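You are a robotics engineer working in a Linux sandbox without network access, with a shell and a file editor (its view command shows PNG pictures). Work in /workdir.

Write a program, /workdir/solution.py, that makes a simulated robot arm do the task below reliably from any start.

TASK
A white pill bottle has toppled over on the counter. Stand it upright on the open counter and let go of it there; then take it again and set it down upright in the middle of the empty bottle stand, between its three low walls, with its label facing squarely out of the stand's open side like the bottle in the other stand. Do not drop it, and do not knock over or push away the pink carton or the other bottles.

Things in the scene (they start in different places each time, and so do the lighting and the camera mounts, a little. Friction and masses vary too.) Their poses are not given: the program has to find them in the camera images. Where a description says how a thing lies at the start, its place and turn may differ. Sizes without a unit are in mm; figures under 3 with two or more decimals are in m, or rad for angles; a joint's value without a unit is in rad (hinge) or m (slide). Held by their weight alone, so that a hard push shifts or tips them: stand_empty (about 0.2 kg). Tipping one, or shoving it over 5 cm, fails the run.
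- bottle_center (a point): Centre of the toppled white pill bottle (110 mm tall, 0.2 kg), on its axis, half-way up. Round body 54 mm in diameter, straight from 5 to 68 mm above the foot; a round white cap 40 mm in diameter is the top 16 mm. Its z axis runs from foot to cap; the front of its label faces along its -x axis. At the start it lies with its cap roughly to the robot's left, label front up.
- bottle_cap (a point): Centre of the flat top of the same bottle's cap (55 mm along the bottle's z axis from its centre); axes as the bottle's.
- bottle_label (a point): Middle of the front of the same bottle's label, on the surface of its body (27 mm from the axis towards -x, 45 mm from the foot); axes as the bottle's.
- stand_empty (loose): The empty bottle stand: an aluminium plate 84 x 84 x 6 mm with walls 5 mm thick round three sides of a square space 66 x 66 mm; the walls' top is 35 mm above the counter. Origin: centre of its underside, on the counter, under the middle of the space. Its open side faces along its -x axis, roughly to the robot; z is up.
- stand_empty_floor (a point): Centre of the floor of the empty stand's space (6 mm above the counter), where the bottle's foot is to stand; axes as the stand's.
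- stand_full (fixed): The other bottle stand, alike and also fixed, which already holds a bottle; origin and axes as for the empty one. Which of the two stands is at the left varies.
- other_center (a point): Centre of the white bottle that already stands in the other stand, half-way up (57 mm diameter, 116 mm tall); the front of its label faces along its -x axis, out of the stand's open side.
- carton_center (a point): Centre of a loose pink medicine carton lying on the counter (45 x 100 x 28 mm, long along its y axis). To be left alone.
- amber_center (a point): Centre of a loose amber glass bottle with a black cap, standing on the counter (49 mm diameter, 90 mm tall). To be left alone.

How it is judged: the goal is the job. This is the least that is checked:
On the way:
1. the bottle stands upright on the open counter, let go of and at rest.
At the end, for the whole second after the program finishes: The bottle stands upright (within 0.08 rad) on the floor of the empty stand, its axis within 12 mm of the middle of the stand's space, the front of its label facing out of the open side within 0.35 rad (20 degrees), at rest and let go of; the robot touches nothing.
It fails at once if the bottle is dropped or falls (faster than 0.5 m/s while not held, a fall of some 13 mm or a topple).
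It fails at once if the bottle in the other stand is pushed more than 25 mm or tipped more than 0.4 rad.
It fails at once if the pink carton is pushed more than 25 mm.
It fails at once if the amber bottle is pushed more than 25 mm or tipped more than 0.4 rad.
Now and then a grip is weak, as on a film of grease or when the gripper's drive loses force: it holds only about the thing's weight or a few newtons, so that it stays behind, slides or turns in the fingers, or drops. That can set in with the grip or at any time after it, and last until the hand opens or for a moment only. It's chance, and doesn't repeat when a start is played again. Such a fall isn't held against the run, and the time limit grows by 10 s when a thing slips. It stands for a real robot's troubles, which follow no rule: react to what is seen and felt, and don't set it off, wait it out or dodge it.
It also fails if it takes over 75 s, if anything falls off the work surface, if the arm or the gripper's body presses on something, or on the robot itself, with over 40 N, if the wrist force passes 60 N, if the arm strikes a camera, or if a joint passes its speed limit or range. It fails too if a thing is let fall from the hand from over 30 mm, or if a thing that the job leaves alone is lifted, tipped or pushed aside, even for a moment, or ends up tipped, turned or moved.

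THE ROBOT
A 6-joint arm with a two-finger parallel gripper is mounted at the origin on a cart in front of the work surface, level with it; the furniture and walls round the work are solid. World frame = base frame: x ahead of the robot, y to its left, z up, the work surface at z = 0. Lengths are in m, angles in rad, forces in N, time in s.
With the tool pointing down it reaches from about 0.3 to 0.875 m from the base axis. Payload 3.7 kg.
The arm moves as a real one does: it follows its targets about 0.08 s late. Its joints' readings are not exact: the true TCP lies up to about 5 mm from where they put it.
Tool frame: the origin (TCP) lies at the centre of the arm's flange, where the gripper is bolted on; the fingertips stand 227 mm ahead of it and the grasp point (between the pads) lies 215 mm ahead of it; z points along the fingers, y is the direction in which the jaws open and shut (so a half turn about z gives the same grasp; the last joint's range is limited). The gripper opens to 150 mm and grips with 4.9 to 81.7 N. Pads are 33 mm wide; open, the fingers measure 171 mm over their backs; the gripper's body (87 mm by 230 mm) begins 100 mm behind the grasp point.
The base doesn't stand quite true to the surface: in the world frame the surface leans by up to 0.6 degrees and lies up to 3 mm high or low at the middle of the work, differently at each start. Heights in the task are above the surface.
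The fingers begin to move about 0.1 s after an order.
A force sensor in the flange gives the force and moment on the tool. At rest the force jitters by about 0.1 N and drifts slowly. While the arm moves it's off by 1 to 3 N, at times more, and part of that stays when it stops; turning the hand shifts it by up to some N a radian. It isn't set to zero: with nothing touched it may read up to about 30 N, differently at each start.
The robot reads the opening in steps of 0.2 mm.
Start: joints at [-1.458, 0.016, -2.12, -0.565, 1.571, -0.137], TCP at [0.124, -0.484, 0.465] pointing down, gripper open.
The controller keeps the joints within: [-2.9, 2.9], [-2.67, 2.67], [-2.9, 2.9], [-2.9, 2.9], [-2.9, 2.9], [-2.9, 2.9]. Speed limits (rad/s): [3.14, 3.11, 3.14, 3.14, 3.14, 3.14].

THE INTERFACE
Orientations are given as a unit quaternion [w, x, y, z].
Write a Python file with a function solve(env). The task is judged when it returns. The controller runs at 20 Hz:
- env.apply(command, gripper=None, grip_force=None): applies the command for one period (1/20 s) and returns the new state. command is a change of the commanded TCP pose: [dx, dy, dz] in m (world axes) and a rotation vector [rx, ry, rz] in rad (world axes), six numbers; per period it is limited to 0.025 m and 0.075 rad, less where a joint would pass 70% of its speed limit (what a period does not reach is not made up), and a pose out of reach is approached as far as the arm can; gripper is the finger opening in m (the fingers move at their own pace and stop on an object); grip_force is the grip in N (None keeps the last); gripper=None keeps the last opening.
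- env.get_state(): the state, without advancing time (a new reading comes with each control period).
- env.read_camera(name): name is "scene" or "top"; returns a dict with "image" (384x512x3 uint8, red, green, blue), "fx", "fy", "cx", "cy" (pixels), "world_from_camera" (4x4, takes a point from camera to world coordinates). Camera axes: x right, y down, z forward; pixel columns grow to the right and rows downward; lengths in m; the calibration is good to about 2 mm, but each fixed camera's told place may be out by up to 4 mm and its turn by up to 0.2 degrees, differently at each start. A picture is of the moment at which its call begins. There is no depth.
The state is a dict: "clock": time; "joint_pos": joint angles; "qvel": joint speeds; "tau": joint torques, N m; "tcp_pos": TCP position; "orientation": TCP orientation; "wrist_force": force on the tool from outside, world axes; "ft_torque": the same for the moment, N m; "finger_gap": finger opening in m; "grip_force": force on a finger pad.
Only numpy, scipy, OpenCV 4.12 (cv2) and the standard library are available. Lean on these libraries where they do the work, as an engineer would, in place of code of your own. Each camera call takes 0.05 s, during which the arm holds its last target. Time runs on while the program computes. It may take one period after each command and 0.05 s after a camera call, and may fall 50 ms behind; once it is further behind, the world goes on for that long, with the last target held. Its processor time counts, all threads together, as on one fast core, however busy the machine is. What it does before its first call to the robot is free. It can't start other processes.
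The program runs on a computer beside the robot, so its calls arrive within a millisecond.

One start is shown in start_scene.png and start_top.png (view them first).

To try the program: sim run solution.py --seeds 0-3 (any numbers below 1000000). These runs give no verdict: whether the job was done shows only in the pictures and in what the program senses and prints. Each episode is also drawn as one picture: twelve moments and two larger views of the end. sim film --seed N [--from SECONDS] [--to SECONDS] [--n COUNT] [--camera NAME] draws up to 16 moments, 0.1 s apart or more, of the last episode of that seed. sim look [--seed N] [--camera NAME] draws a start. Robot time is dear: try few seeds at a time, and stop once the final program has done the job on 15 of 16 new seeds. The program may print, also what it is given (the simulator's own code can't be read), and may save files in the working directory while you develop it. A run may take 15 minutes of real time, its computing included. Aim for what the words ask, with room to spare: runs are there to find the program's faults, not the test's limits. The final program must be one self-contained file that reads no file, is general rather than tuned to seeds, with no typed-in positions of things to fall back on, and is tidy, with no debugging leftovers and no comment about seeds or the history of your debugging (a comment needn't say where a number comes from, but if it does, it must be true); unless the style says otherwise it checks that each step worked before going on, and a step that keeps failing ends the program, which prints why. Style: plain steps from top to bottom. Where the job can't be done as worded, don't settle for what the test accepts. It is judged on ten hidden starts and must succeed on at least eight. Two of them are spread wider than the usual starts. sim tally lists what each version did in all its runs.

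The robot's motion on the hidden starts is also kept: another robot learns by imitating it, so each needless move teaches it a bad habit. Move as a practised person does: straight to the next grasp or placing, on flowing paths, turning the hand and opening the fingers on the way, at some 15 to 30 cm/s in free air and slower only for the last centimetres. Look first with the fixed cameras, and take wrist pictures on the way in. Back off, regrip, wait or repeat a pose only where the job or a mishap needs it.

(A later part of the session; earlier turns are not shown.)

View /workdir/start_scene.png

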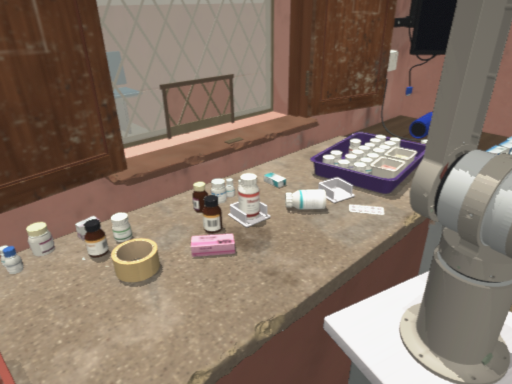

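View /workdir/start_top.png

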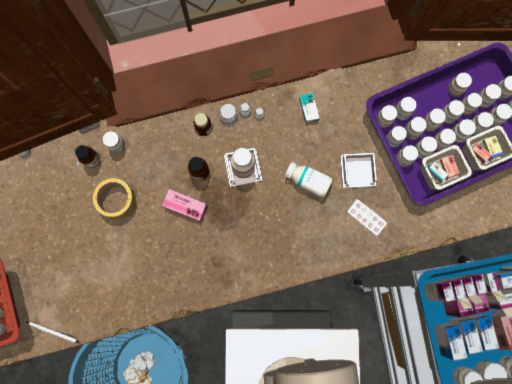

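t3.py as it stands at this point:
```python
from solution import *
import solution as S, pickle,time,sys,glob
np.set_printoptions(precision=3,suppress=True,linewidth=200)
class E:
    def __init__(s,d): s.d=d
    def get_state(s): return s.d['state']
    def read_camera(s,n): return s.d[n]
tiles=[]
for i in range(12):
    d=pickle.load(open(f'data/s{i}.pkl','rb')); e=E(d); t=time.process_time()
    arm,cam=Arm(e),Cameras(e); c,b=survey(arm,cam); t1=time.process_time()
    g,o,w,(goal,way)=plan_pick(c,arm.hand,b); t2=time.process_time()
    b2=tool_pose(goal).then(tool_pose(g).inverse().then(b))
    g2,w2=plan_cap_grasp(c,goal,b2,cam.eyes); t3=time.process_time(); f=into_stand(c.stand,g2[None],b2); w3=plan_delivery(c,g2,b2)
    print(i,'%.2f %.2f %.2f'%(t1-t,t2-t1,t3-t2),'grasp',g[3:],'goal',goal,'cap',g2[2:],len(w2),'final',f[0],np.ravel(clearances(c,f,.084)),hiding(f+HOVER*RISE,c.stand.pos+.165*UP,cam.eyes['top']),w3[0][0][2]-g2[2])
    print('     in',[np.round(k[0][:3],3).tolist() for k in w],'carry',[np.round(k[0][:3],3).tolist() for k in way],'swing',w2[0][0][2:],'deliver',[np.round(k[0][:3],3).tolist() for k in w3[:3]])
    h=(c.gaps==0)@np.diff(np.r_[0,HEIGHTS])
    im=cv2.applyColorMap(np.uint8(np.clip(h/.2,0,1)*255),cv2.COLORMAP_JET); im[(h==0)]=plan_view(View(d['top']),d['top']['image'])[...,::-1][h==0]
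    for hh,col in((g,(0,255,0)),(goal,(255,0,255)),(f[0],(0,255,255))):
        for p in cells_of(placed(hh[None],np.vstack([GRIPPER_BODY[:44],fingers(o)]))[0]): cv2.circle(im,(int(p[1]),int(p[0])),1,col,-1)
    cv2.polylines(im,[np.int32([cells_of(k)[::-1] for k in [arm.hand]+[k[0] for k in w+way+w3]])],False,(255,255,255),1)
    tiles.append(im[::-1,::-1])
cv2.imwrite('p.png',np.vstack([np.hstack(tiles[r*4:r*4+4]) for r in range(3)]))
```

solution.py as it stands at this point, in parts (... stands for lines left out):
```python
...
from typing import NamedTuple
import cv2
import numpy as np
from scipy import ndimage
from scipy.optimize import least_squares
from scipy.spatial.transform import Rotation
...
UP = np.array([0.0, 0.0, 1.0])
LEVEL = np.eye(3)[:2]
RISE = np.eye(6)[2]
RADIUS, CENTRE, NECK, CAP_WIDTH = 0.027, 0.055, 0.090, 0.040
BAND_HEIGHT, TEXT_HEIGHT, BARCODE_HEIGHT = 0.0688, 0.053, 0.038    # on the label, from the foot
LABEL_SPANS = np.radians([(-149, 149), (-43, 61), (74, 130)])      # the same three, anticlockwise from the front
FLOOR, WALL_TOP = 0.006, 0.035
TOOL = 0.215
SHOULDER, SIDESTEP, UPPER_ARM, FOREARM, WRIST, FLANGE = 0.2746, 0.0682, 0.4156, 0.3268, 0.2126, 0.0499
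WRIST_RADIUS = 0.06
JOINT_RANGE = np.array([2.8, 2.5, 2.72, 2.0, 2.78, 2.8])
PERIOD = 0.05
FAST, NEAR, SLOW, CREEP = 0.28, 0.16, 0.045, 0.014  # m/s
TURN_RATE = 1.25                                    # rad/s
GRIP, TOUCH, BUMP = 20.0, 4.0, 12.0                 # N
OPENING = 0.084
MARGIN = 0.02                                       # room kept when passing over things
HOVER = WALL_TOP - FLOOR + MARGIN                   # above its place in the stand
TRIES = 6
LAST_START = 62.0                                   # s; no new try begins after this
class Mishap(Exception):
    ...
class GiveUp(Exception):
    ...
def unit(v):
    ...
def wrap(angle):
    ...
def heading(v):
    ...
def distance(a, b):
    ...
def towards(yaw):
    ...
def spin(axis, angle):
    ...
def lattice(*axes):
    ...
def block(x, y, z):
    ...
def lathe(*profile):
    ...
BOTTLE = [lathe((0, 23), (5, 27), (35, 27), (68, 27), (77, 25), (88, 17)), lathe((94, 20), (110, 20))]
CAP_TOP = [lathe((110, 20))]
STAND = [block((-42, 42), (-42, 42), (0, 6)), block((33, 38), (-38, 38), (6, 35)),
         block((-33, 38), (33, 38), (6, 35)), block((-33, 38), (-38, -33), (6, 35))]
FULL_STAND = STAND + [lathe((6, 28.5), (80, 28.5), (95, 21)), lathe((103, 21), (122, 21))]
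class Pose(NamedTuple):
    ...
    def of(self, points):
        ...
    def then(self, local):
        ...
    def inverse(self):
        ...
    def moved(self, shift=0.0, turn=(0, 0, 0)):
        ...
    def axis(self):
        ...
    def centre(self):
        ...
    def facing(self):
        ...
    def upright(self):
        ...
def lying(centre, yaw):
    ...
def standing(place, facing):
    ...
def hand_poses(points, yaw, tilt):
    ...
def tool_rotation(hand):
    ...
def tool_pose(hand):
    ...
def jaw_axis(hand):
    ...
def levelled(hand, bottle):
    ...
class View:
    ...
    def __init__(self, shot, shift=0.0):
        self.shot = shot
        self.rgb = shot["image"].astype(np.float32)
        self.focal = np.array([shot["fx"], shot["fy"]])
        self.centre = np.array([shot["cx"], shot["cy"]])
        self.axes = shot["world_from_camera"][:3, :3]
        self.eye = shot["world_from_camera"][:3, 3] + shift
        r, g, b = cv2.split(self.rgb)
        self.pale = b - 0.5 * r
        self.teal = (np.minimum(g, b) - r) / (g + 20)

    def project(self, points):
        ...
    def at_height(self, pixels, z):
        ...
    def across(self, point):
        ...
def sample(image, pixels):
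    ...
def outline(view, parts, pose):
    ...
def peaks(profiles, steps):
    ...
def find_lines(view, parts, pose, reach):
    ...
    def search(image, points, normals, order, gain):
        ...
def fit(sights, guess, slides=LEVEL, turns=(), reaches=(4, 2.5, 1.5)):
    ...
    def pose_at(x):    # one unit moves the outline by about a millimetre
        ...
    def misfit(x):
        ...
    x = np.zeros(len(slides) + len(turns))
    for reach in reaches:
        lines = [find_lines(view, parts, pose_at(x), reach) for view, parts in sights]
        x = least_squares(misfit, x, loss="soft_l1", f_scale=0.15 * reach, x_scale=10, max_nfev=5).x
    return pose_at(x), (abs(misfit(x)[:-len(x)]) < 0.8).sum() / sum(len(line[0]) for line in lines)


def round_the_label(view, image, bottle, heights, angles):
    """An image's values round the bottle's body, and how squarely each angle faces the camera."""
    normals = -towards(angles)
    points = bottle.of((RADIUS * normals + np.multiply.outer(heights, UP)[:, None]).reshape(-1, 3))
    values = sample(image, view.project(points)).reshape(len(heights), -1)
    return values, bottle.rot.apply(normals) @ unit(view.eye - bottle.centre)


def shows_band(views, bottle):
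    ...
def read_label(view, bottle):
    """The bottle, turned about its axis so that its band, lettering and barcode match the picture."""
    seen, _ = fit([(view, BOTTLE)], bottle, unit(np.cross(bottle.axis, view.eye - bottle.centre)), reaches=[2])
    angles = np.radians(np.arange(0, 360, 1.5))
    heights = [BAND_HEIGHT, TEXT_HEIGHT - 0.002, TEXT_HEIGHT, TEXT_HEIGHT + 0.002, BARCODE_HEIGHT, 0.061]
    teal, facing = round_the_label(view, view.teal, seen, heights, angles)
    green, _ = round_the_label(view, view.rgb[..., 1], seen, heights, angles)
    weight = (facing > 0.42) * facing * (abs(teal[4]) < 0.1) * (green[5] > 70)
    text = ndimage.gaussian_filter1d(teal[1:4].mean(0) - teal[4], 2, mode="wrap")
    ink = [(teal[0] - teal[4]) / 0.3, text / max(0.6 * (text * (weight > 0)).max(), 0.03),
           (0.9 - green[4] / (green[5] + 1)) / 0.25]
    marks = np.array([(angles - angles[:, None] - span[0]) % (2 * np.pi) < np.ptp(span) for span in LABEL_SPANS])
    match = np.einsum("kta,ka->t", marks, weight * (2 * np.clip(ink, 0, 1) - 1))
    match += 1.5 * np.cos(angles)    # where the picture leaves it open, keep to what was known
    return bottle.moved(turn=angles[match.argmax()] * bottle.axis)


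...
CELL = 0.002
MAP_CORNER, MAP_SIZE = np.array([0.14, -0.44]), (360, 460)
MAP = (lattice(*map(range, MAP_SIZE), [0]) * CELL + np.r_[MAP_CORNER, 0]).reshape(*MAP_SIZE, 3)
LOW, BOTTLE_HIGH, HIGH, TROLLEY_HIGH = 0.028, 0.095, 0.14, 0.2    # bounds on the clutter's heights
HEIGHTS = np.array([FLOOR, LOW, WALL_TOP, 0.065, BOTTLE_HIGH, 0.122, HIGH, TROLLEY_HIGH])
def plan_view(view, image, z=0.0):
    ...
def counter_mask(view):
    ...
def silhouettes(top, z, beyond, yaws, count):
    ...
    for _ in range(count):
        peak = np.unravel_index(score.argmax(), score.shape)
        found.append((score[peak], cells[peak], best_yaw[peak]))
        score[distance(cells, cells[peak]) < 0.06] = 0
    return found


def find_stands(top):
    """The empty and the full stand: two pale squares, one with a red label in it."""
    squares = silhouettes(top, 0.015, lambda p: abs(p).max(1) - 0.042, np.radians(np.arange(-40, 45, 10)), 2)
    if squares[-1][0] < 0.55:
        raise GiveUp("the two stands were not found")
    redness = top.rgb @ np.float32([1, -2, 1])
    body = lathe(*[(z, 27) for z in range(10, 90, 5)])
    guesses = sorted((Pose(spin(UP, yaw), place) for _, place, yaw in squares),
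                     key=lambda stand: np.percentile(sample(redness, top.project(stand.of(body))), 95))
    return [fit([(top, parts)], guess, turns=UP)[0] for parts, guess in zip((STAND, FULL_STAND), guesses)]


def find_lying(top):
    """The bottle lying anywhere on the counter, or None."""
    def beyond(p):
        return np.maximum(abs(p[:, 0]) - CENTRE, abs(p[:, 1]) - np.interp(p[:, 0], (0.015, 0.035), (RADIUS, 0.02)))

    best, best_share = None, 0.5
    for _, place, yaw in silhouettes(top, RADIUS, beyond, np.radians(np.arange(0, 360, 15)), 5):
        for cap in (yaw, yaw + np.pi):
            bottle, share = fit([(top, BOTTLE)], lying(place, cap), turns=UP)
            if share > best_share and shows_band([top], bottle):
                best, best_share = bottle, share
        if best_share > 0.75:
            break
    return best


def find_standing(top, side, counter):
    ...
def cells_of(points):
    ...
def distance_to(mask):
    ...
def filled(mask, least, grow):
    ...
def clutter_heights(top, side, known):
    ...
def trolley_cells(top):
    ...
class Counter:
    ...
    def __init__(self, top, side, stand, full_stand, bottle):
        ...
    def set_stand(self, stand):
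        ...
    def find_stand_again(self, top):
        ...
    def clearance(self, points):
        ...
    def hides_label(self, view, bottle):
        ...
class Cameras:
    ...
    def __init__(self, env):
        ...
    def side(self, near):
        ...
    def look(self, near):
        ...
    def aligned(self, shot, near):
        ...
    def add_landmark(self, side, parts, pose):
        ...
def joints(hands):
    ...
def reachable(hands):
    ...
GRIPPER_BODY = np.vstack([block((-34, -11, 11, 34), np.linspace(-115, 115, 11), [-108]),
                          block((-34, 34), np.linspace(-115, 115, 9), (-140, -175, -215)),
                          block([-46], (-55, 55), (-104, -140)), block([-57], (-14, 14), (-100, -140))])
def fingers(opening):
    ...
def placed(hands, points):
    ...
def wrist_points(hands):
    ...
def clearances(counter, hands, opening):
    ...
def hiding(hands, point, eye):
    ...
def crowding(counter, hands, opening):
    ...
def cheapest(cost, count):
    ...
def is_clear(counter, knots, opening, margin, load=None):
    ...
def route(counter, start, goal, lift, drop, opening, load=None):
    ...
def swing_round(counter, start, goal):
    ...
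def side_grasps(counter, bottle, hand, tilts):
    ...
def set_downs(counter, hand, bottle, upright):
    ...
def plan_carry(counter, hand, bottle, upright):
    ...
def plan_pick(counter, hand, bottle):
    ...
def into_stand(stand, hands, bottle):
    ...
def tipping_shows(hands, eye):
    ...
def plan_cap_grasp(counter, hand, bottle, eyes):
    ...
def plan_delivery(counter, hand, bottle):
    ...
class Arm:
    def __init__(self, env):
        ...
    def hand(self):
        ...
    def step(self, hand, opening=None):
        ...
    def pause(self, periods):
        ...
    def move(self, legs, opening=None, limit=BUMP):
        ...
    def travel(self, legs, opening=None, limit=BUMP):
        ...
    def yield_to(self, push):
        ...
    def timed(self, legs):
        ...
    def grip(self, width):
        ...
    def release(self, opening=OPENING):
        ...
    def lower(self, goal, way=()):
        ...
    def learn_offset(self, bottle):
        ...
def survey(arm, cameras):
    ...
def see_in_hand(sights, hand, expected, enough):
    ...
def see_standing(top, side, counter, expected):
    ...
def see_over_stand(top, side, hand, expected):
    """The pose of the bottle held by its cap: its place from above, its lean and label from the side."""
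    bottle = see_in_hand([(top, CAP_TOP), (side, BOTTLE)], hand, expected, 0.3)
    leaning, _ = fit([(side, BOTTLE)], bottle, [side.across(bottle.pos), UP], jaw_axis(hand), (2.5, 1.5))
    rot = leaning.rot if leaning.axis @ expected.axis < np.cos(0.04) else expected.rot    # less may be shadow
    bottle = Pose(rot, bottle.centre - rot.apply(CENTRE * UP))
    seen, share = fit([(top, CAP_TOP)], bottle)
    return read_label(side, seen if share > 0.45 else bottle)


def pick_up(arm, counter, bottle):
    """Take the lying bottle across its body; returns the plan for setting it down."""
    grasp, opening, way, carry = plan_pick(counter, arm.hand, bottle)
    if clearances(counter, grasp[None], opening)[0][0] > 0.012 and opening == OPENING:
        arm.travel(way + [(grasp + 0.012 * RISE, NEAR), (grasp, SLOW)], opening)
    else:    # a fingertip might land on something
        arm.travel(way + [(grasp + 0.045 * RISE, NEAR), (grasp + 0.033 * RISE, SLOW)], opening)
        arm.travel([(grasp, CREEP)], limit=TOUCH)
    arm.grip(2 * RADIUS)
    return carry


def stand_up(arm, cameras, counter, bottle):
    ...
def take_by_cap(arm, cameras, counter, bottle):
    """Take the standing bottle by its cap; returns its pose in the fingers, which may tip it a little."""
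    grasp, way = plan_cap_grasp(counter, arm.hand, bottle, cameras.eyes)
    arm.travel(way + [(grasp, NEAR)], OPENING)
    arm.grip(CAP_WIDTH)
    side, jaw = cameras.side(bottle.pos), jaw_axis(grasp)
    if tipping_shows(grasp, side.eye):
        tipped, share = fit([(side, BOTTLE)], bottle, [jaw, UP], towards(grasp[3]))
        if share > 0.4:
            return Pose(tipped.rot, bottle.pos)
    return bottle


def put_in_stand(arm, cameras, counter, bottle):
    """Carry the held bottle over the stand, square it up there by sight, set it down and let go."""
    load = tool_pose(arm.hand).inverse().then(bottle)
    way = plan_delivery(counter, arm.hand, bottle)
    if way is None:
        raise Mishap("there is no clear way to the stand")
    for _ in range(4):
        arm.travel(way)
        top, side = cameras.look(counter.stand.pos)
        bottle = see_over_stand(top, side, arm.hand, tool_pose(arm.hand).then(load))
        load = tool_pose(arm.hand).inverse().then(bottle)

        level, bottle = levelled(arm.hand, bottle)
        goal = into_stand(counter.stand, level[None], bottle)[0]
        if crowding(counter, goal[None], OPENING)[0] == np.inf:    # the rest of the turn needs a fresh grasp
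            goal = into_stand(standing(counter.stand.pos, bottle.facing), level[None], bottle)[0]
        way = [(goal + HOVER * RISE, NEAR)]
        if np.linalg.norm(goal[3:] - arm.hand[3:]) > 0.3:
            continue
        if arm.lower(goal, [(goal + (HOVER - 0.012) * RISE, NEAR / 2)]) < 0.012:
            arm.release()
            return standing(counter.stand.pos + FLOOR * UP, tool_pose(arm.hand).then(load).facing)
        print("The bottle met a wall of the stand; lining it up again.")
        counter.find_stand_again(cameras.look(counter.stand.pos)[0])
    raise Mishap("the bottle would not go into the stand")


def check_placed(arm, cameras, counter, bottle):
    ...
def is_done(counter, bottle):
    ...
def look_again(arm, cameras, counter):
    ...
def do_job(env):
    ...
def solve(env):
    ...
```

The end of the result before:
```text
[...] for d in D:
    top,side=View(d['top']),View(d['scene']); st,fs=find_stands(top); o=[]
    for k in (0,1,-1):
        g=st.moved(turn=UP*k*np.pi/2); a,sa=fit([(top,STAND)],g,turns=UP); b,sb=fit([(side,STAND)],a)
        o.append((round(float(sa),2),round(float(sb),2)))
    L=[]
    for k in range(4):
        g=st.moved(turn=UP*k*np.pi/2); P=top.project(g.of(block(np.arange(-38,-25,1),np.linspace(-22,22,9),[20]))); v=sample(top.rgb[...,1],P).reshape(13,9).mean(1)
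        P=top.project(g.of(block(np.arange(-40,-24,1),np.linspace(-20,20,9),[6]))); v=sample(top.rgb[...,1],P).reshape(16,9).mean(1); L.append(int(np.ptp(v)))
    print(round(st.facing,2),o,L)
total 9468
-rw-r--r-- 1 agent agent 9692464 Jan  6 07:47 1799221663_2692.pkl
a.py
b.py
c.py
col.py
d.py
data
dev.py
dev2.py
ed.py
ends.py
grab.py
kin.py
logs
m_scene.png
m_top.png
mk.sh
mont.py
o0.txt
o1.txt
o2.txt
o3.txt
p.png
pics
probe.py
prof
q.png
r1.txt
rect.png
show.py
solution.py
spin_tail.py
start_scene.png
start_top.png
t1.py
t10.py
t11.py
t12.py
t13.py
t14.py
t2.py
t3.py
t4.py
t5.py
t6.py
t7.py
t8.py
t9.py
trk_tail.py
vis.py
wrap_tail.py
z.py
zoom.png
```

```bash
cd /workdir; mkdir -p keep; cp logs/*.pkl keep/s204.pkl; cp solution.py keep/v_before.py; cat > t15.py <<'E'
from solution import *
import pickle
log,pics=pickle.load(open('keep/s204.pkl','rb'))
for i,(st,n,sh) in enumerate(pics): print(i,n,round(st['clock'],2))
top,side=View(pics[1][2]),View(pics[0][2])
st,fs=find_stands(top)
ims=[]
for i in (7,):
    v=View(pics[i][2]); c=v.project(st.pos+0.07*UP).astype(int)
    r,g,b=cv2.split(v.rgb)
    for im in (v.rgb, np.dstack([v.pale*2]*3), np.dstack([(np.minimum(g,b)-0.5*r)*2]*3), np.dstack([(g-0.5*r)*2]*3)):
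        ims.append(cv2.resize(np.clip(im[c[1]-40:c[1]+40,c[0]-30:c[0]+30],0,255).astype(np.uint8),None,fx=6,fy=6,interpolation=cv2.INTER_NEAREST))
cv2.imwrite('p.png',np.hstack(ims)[...,::-1])
E
python3 t15.py
```

View /workdir/p.png

```text
0 scene 0.05
1 top 0.1
2 scene 6.53
3 top 6.58
4 scene 8.28
5 top 8.33
6 scene 10.18
7 scene 12.53
8 top 12.58
9 scene 15.68
10 top 15.73
11 scene 17.68
12 scene 18.68
13 top 18.73
14 scene 21.48
15 top 21.53
```

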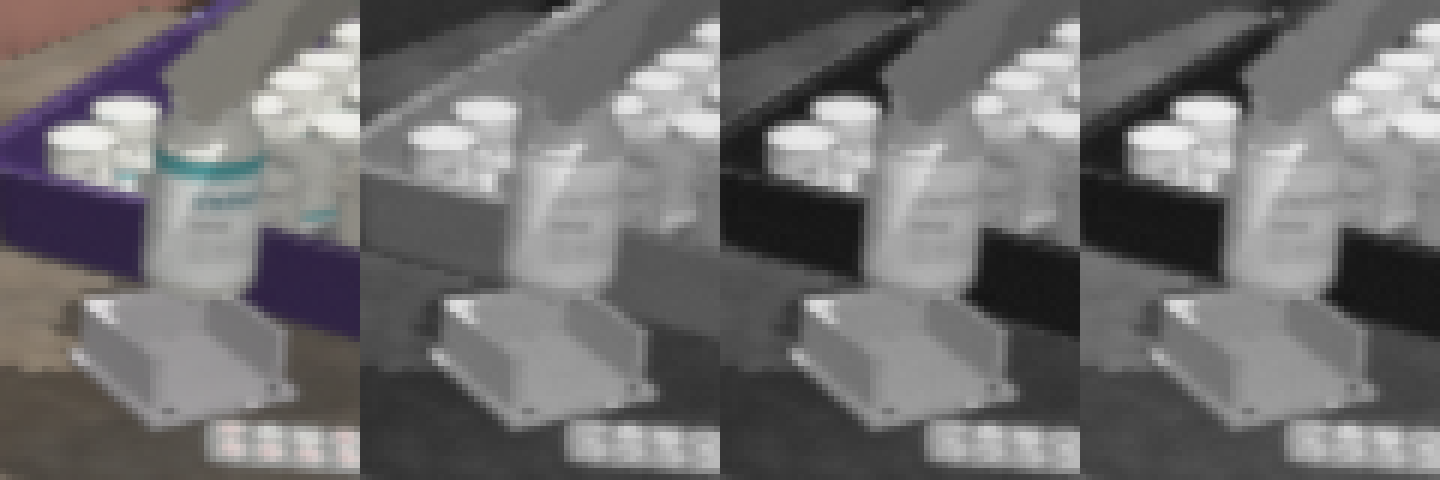

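```bash
cd /workdir; python3 - <<'E'
exec(open('/workdir/ed.py').read())
rep("self.pale = b - 0.5 * r","self.pale = np.minimum(g, b) - 0.5 * r")
rep('''def round_the_label(''','''def refine(view, parts, guess, least, **freedom):
    """The fit to one picture if at least this share of the outline matches, or else the guess."""
    pose, share = fit([(view, parts)], guess, **freedom)
    return pose if share >= least else guess


def round_the_label(''')
rep('''    seen, _ = fit([(view, BOTTLE)], bottle, unit(np.cross(bottle.axis, view.eye - bottle.centre)), reaches=[2])
''','''    sideways = unit(np.cross(bottle.axis, view.eye - bottle.centre))
    seen = refine(view, BOTTLE, bottle, 0.4, slides=sideways, reaches=[2])
''')
sub('''    leaning, _ = fit([(side''','''def pick_up''','''    leaning = refine(side, BOTTLE, bottle, 0.45, slides=[side.across(bottle.pos), UP], turns=jaw_axis(hand),
                     reaches=(2.5, 1.5))
    rot = leaning.rot if leaning.axis @ expected.axis < np.cos(0.04) else expected.rot    # less may be shadow
    bottle = Pose(rot, bottle.centre - rot.apply(CENTRE * UP))
    return read_label(side, refine(top, CAP_TOP, bottle, 0.45))


''')
sub('''    if tipping_shows(grasp, side.eye):''','''def put_in_stand''','''    if not tipping_shows(grasp, side.eye):
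        return bottle
    return Pose(refine(side, BOTTLE, bottle, 0.4, slides=[jaw, UP], turns=towards(grasp[3])).rot, bottle.pos)


''')
sub('''def find_stands(top):''','''def find_lying''','''def turn_open_side(top, stand):
    """The square stand after the quarter turn, if any, that puts its open side where no wall shows."""
    def walled(pose):
        strip = top.project(pose.of(block(range(-40, -24), range(-20, 21, 5), [6])))
        return np.ptp(sample(top.rgb[..., 1], strip).reshape(16, -1).mean(1))

    choices = [stand.moved(turn=UP * turn) for turn in np.radians([0, 90, -90])]
    return min((pose for pose in choices if np.cos(pose.facing) < -0.45), key=walled, default=stand)


def find_stands(top):
    """The empty and the full stand: two pale squares, one with a red label in it."""
    squares = silhouettes(top, 0.015, lambda p: abs(p).max(1) - 0.042, np.radians(np.arange(-40, 45, 10)), 2)
    if squares[-1][0] < 0.55:
        raise GiveUp("the two stands were not found")
    redness = top.rgb @ np.float32([1, -2, 1])
    body = lathe(*[(z, 27) for z in range(10, 90, 5)])
    empty, full = sorted((Pose(spin(UP, yaw), place) for _, place, yaw in squares),
                         key=lambda stand: np.percentile(sample(redness, top.project(stand.of(body))), 95))
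    empty = turn_open_side(top, fit([(top, STAND)], empty, turns=UP)[0])
    return fit([(top, STAND)], empty, turns=UP)[0], fit([(top, FULL_STAND)], full, turns=UP)[0]


''')
save()
E
cat > t16.py <<'E'
from solution import *
import pickle,importlib.util
sp=importlib.util.spec_from_file_location('old','keep/v_before.py'); old=importlib.util.module_from_spec(sp); sp.loader.exec_module(old)
D=[pickle.load(open(f'data/s{i}.pkl','rb')) for i in range(12)]
p=pickle.load(open('keep/s204.pkl','rb'))[1]; D.append({'scene':p[0][2],'top':p[1][2]})
import solution as new
for d in D:
    o=[]
    for m in (old,new):
        top,side=m.View(d['top']),m.View(d['scene']); st,fs=m.find_stands(top); b=m.read_label(top,m.find_lying(top))
        o.append(np.r_[st.pos[:2]*1000,st.facing,b.centre[:2]*1000,b.rot.apply([-1,0,0])[0],m.fit([(side,m.STAND)],st)[1],m.fit([(side,m.BOTTLE)],b)[1]])
    print(np.round(o[1],2),np.round(o[1]-o[0],2))
E
python3 t16.py; cat t3.py | head -30
```

```text
[ 5.6430e+02  3.0760e+01 -3.0000e+00  4.6087e+02 -4.9620e+01  2.0000e-01
  9.6000e-01  8.5000e-01] [ 0. -0. -0.  0.  0.  0.  0.  0.]
[5.8295e+02 4.7330e+01 3.1000e+00 4.4912e+02 2.3910e+01 2.2000e-01
 9.1000e-01 9.9000e-01] [ 0.    0.02 -0.    0.    0.    0.    0.    0.  ]
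[5.9591e+02 6.5390e+01 2.8800e+00 4.8466e+02 8.8780e+01 2.0000e-01
 5.9000e-01 8.7000e-01] [0. 0. 0. 0. 0. 0. 0. 0.]
[ 5.8864e+02  7.4780e+01  2.9400e+00  4.6254e+02 -4.3010e+01  1.8000e-01
  9.1000e-01  7.8000e-01] [ 0.   -0.   -0.   -0.    0.    0.    0.01  0.  ]
[ 5.7620e+02  1.2978e+02  2.9400e+00  4.4663e+02 -4.9340e+01  2.3000e-01
  8.8000e-01  8.7000e-01] [-0.01  0.    0.   -0.   -0.    0.    0.    0.  ]
[ 5.0720e+02 -1.7832e+02  2.8700e+00  4.4600e+02  6.7660e+01  2.5000e-01
  8.0000e-01  7.9000e-01] [ 0.08 -0.02  0.   -0.   -0.    0.    0.    0.  ]
[ 4.9883e+02 -8.4010e+01  3.0400e+00  4.1609e+02  1.0272e+02  1.7000e-01
  9.5000e-01  8.6000e-01] [ 0.  0.  0.  0.  0. -0.  0.  0.]
[ 5.7769e+02  5.7860e+01 -2.9500e+00  4.4817e+02  9.7190e+01  2.0000e-01
  7.2000e-01  7.5000e-01] [-0. -0. -0.  0. -0. -0.  0.  0.]
[ 5.7954e+02 -1.4127e+02  3.0600e+00  4.9767e+02  1.4100e+00  2.0000e-01
  8.6000e-01  9.1000e-01] [-0.05 -0.01  0.    0.    0.   -0.    0.    0.  ]
[ 5.2284e+02 -1.7922e+02 -2.8900e+00  4.2892e+02  6.9930e+01  2.2000e-01
  9.7000e-01  9.2000e-01] [-0.  0. -0.  0.  0.  0.  0.  0.]
[ 4.9286e+02  1.3525e+02 -2.9400e+00  5.4528e+02  1.2780e+01  2.0000e-01
  9.9000e-01  9.7000e-01] [0. 0. 0. 0. 0. 0. 0. 0.]
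[ 5.5188e+02 -5.6520e+01  2.9200e+00  4.3672e+02  3.1750e+01  1.9000e-01
  7.4000e-01  9.6000e-01] [ 0.  0. -0.  0.  0.  0.  0.  0.]
[ 5.1046e+02 -1.8705e+02  3.0000e+00  5.0408e+02  3.6500e+01  3.0000e-01
  9.1000e-01  9.8000e-01] [ 0.   -0.    0.    0.   -0.    0.   -0.01  0.  ]
from solution import *
import solution as S, pickle,time,sys,glob
np.set_printoptions(precision=3,suppress=True,linewidth=200)
class E:
    def __init__(s,d): s.d=d
    def get_state(s): return s.d['state']
    def read_camera(s,n): return s.d[n]
tiles=[]
for i in range(12):
    d=pickle.load(open(f'data/s{i}.pkl','rb')); e=E(d); t=time.process_time()
    arm,cam=Arm(e),Cameras(e); c,b=survey(arm,cam); t1=time.process_time()
    g,o,w,(goal,way)=plan_pick(c,arm.hand,b); t2=time.process_time()
    b2=tool_pose(goal).then(tool_pose(g).inverse().then(b))
    g2,w2=plan_cap_grasp(c,goal,b2,cam.eyes); t3=time.process_time(); f=into_stand(c.stand,g2[None],b2); w3=plan_delivery(c,g2,b2)
    print(i,'%.2f %.2f %.2f'%(t1-t,t2-t1,t3-t2),'grasp',g[3:],'goal',goal,'cap',g2[2:],len(w2),'final',f[0],np.ravel(clearances(c,f,.084)),hiding(f+HOVER*RISE,c.stand.pos+.165*UP,cam.eyes['top']),w3[0][0][2]-g2[2])
    print('     in',[np.round(k[0][:3],3).tolist() for k in w],'carry',[np.round(k[0][:3],3).tolist() for k in way],'swing',w2[0][0][2:],'deliver',[np.round(k[0][:3],3).tolist() for k in w3[:3]])
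    h=(c.gaps==0)@np.diff(np.r_[0,HEIGHTS])
    im=cv2.applyColorMap(np.uint8(np.clip(h/.2,0,1)*255),cv2.COLORMAP_JET); im[(h==0)]=plan_view(View(d['top']),d['top']['image'])[...,::-1][h==0]
    for hh,col in((g,(0,255,0)),(goal,(255,0,255)),(f[0],(0,255,255))):
        for p in cells_of(placed(hh[None],np.vstack([GRIPPER_BODY[:44],fingers(o)]))[0]): cv2.circle(im,(int(p[1]),int(p[0])),1,col,-1)
    cv2.polylines(im,[np.int32([cells_of(k)[::-1] for k in [arm.hand]+[k[0] for k in w+way+w3]])],False,(255,255,255),1)
    tiles.append(im[::-1,::-1])
cv2.imwrite('p.png',np.vstack([np.hstack(tiles[r*4:r*4+4]) for r in range(3)]))
```

```bash
cd /workdir; python3 - <<'E'
exec(open('/workdir/ed.py').read())
sub('''def turn_open_side''','''def find_stands''','''def turn_open_side(top, stand):
    """The square stand after the quarter turn, if any, that puts its open side where no wall shows."""
    def doubt(pose):
        strip = top.project(pose.of(block(range(-40, -24), range(-20, 21, 5), [6])))
        wall = np.ptp(sample(top.rgb[..., 1], strip).reshape(16, -1).mean(1))
        return wall + 50 * wrap(pose.facing - np.pi) ** 2    # the open side faces roughly to the robot

    return min((stand.moved(turn=UP * turn) for turn in np.radians([0, 90, -90])), key=doubt)


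''')
save()
E
cat > t17.py <<'E'
from solution import *
import pickle
D=[pickle.load(open(f'data/s{i}.pkl','rb')) for i in range(12)]
for d in D:
    top=View(d['top']); st,fs=find_stands(top); c=top.project(st.pos+0.015*UP); o=[]
    for want in (-55,-44,-30,30,44,55):
        a=want-np.degrees(wrap(st.facing-np.pi))
        im=d['top']['image']; w=cv2.warpAffine(im,cv2.getRotationMatrix2D(tuple(map(float,c)),a,1),im.shape[1::-1])
        R=np.linalg.norm(top.project(st.pos+[0.075,0,0.015])-c)
        m=np.zeros(im.shape[:2],np.uint8); cv2.circle(m,tuple(map(int,c)),int(R),1,-1)
        sh=dict(d['top']); sh['image']=np.where(m[...,None]>0,w,im)
        try: o.append(round(float(np.degrees(wrap(find_stands(View(sh))[0].facing-np.pi)))))
        except GiveUp: o.append(None)
    print(round(st.facing,2),o)
E
python3 t17.py; rm -f logs/*; cat solution.py wrap_tail.py > dev.py; cat >> dev.py <<'E'
_rf=refine
def refine(v,p,g,l,**k):
    r,s=_fit([(v,p)],g,**k); print('        refine share %.2f (least %.2f) shift %s lean %.3f'%(s,l,(r.centre-g.centre)*1000,np.arccos(min(1,r.axis@g.axis)))); return r if s>=l else g
E
sim run dev.py --seeds 204
```

```text
-3.0 [-55, -44, -30, 30, 44, 55]
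3.1 [-56, -45, -31, 30, 44, 55]
2.88 [-56, -44, -30, 31, 45, 57]
2.94 [-56, -45, -30, 30, 44, 55]
2.94 [-55, -44, -30, 30, 44, 55]
2.87 [-58, -45, -30, 31, 45, 55]
3.04 [-55, -44, -30, 30, 44, 55]
-2.95 [-54, -43, -29, 30, 45, 55]
3.06 [-54, -44, -30, 31, 45, 56]
-2.89 [-54, -46, -31, 30, 44, 55]
-2.94 [-55, -44, -30, 30, 44, 55]
2.92 [36, -44, -30, 31, 45, 56]
seed 204: ran (17.09 s, 0.29 s of it while the program computed)
  peaks (forces smoothed over 0.04 s; joint_speed as a share of its limit): {'wrist_N': 11.2, 'joint_speed': 0.54}
  printed:
            refine share 0.94 (least 0.40) shift [0.0053 0.0015 0.0011] lean 0.000
          label turned 0.314
     0.33 survey pos [ 0.5193 -0.0164  0.027 ] axis [-0.2765  0.961   0.    ] facing 0.280 STAND pos [ 0.5105 -0.187   0.    ] axis [0. 0. 1.] facing 2.999
     4.14 grip gap 0.0529 force 19.7 hand [0.5102 0.0154 0.03   1.851  0.1745 0.    ]
     6.59 see_in_hand pos [0.4061 0.0965 0.0305] axis [0.0016 0.0063 1.    ] facing -1.500
     7.94 lower short by 0.6 mm hand [ 0.4035  0.0969  0.0282  1.3274 -1.3963  0.    ]
          offset [5.6491 0.212  0.    ]
     8.34 stand_up pos [0.4065 0.0963 0.    ] axis [0. 0. 1.] facing -1.500
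    10.14 grip gap 0.0393 force 20.0 hand [ 0.4042  0.0986  0.1102  2.3746 -0.7854  0.    ]
            refine share 0.91 (least 0.40) shift [0.1021 0.1059 0.4989] lean 0.025
    10.19 take_by_cap pos [0.4065 0.0963 0.    ] axis [-0.0171 -0.0177  0.9997] facing -1.500
    12.59 see_in_hand pos [ 0.5127 -0.1929  0.0521] axis [-0.0044 -0.0029  1.    ] facing 2.999
            refine share 0.51 (least 0.45) shift [ 0.7827  0.8653 -0.1563] lean 0.032
            refine share 0.72 (least 0.45) shift [-0.3706 -0.3346  0.    ] lean 0.000
            refine share 0.48 (least 0.40) shift [0.5992 0.6613 0.    ] lean 0.000
          label turned -0.079
    14.54 lower short by -3.3 mm hand [ 0.5127 -0.1811  0.1157  0.6686 -0.7854  0.0246]
    14.94 put_in_stand pos [ 0.5105 -0.187   0.006 ] axis [0. 0. 1.] facing 2.999
            refine share 0.58 (least 0.40) shift [0.4087 0.4553 0.    ] lean 0.000
          label turned -0.026
    15.79 check_placed pos [ 0.5127 -0.1878  0.006 ] axis [0. 0. 1.] facing 2.972
          vs stand: d [ 2.2312 -0.7863  6.    ] yaw -0.026
    The bottle stands in the stand, label out.
    end 15.79 shares [0.78, 0.98, 0.85, 0.54, 0.7, 0.81, 0.61]
    /workdir/logs/1799221837_2872.pkl
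seed 204 drawn, picture: /workdir/pics/film_45_204.png
1 run
```

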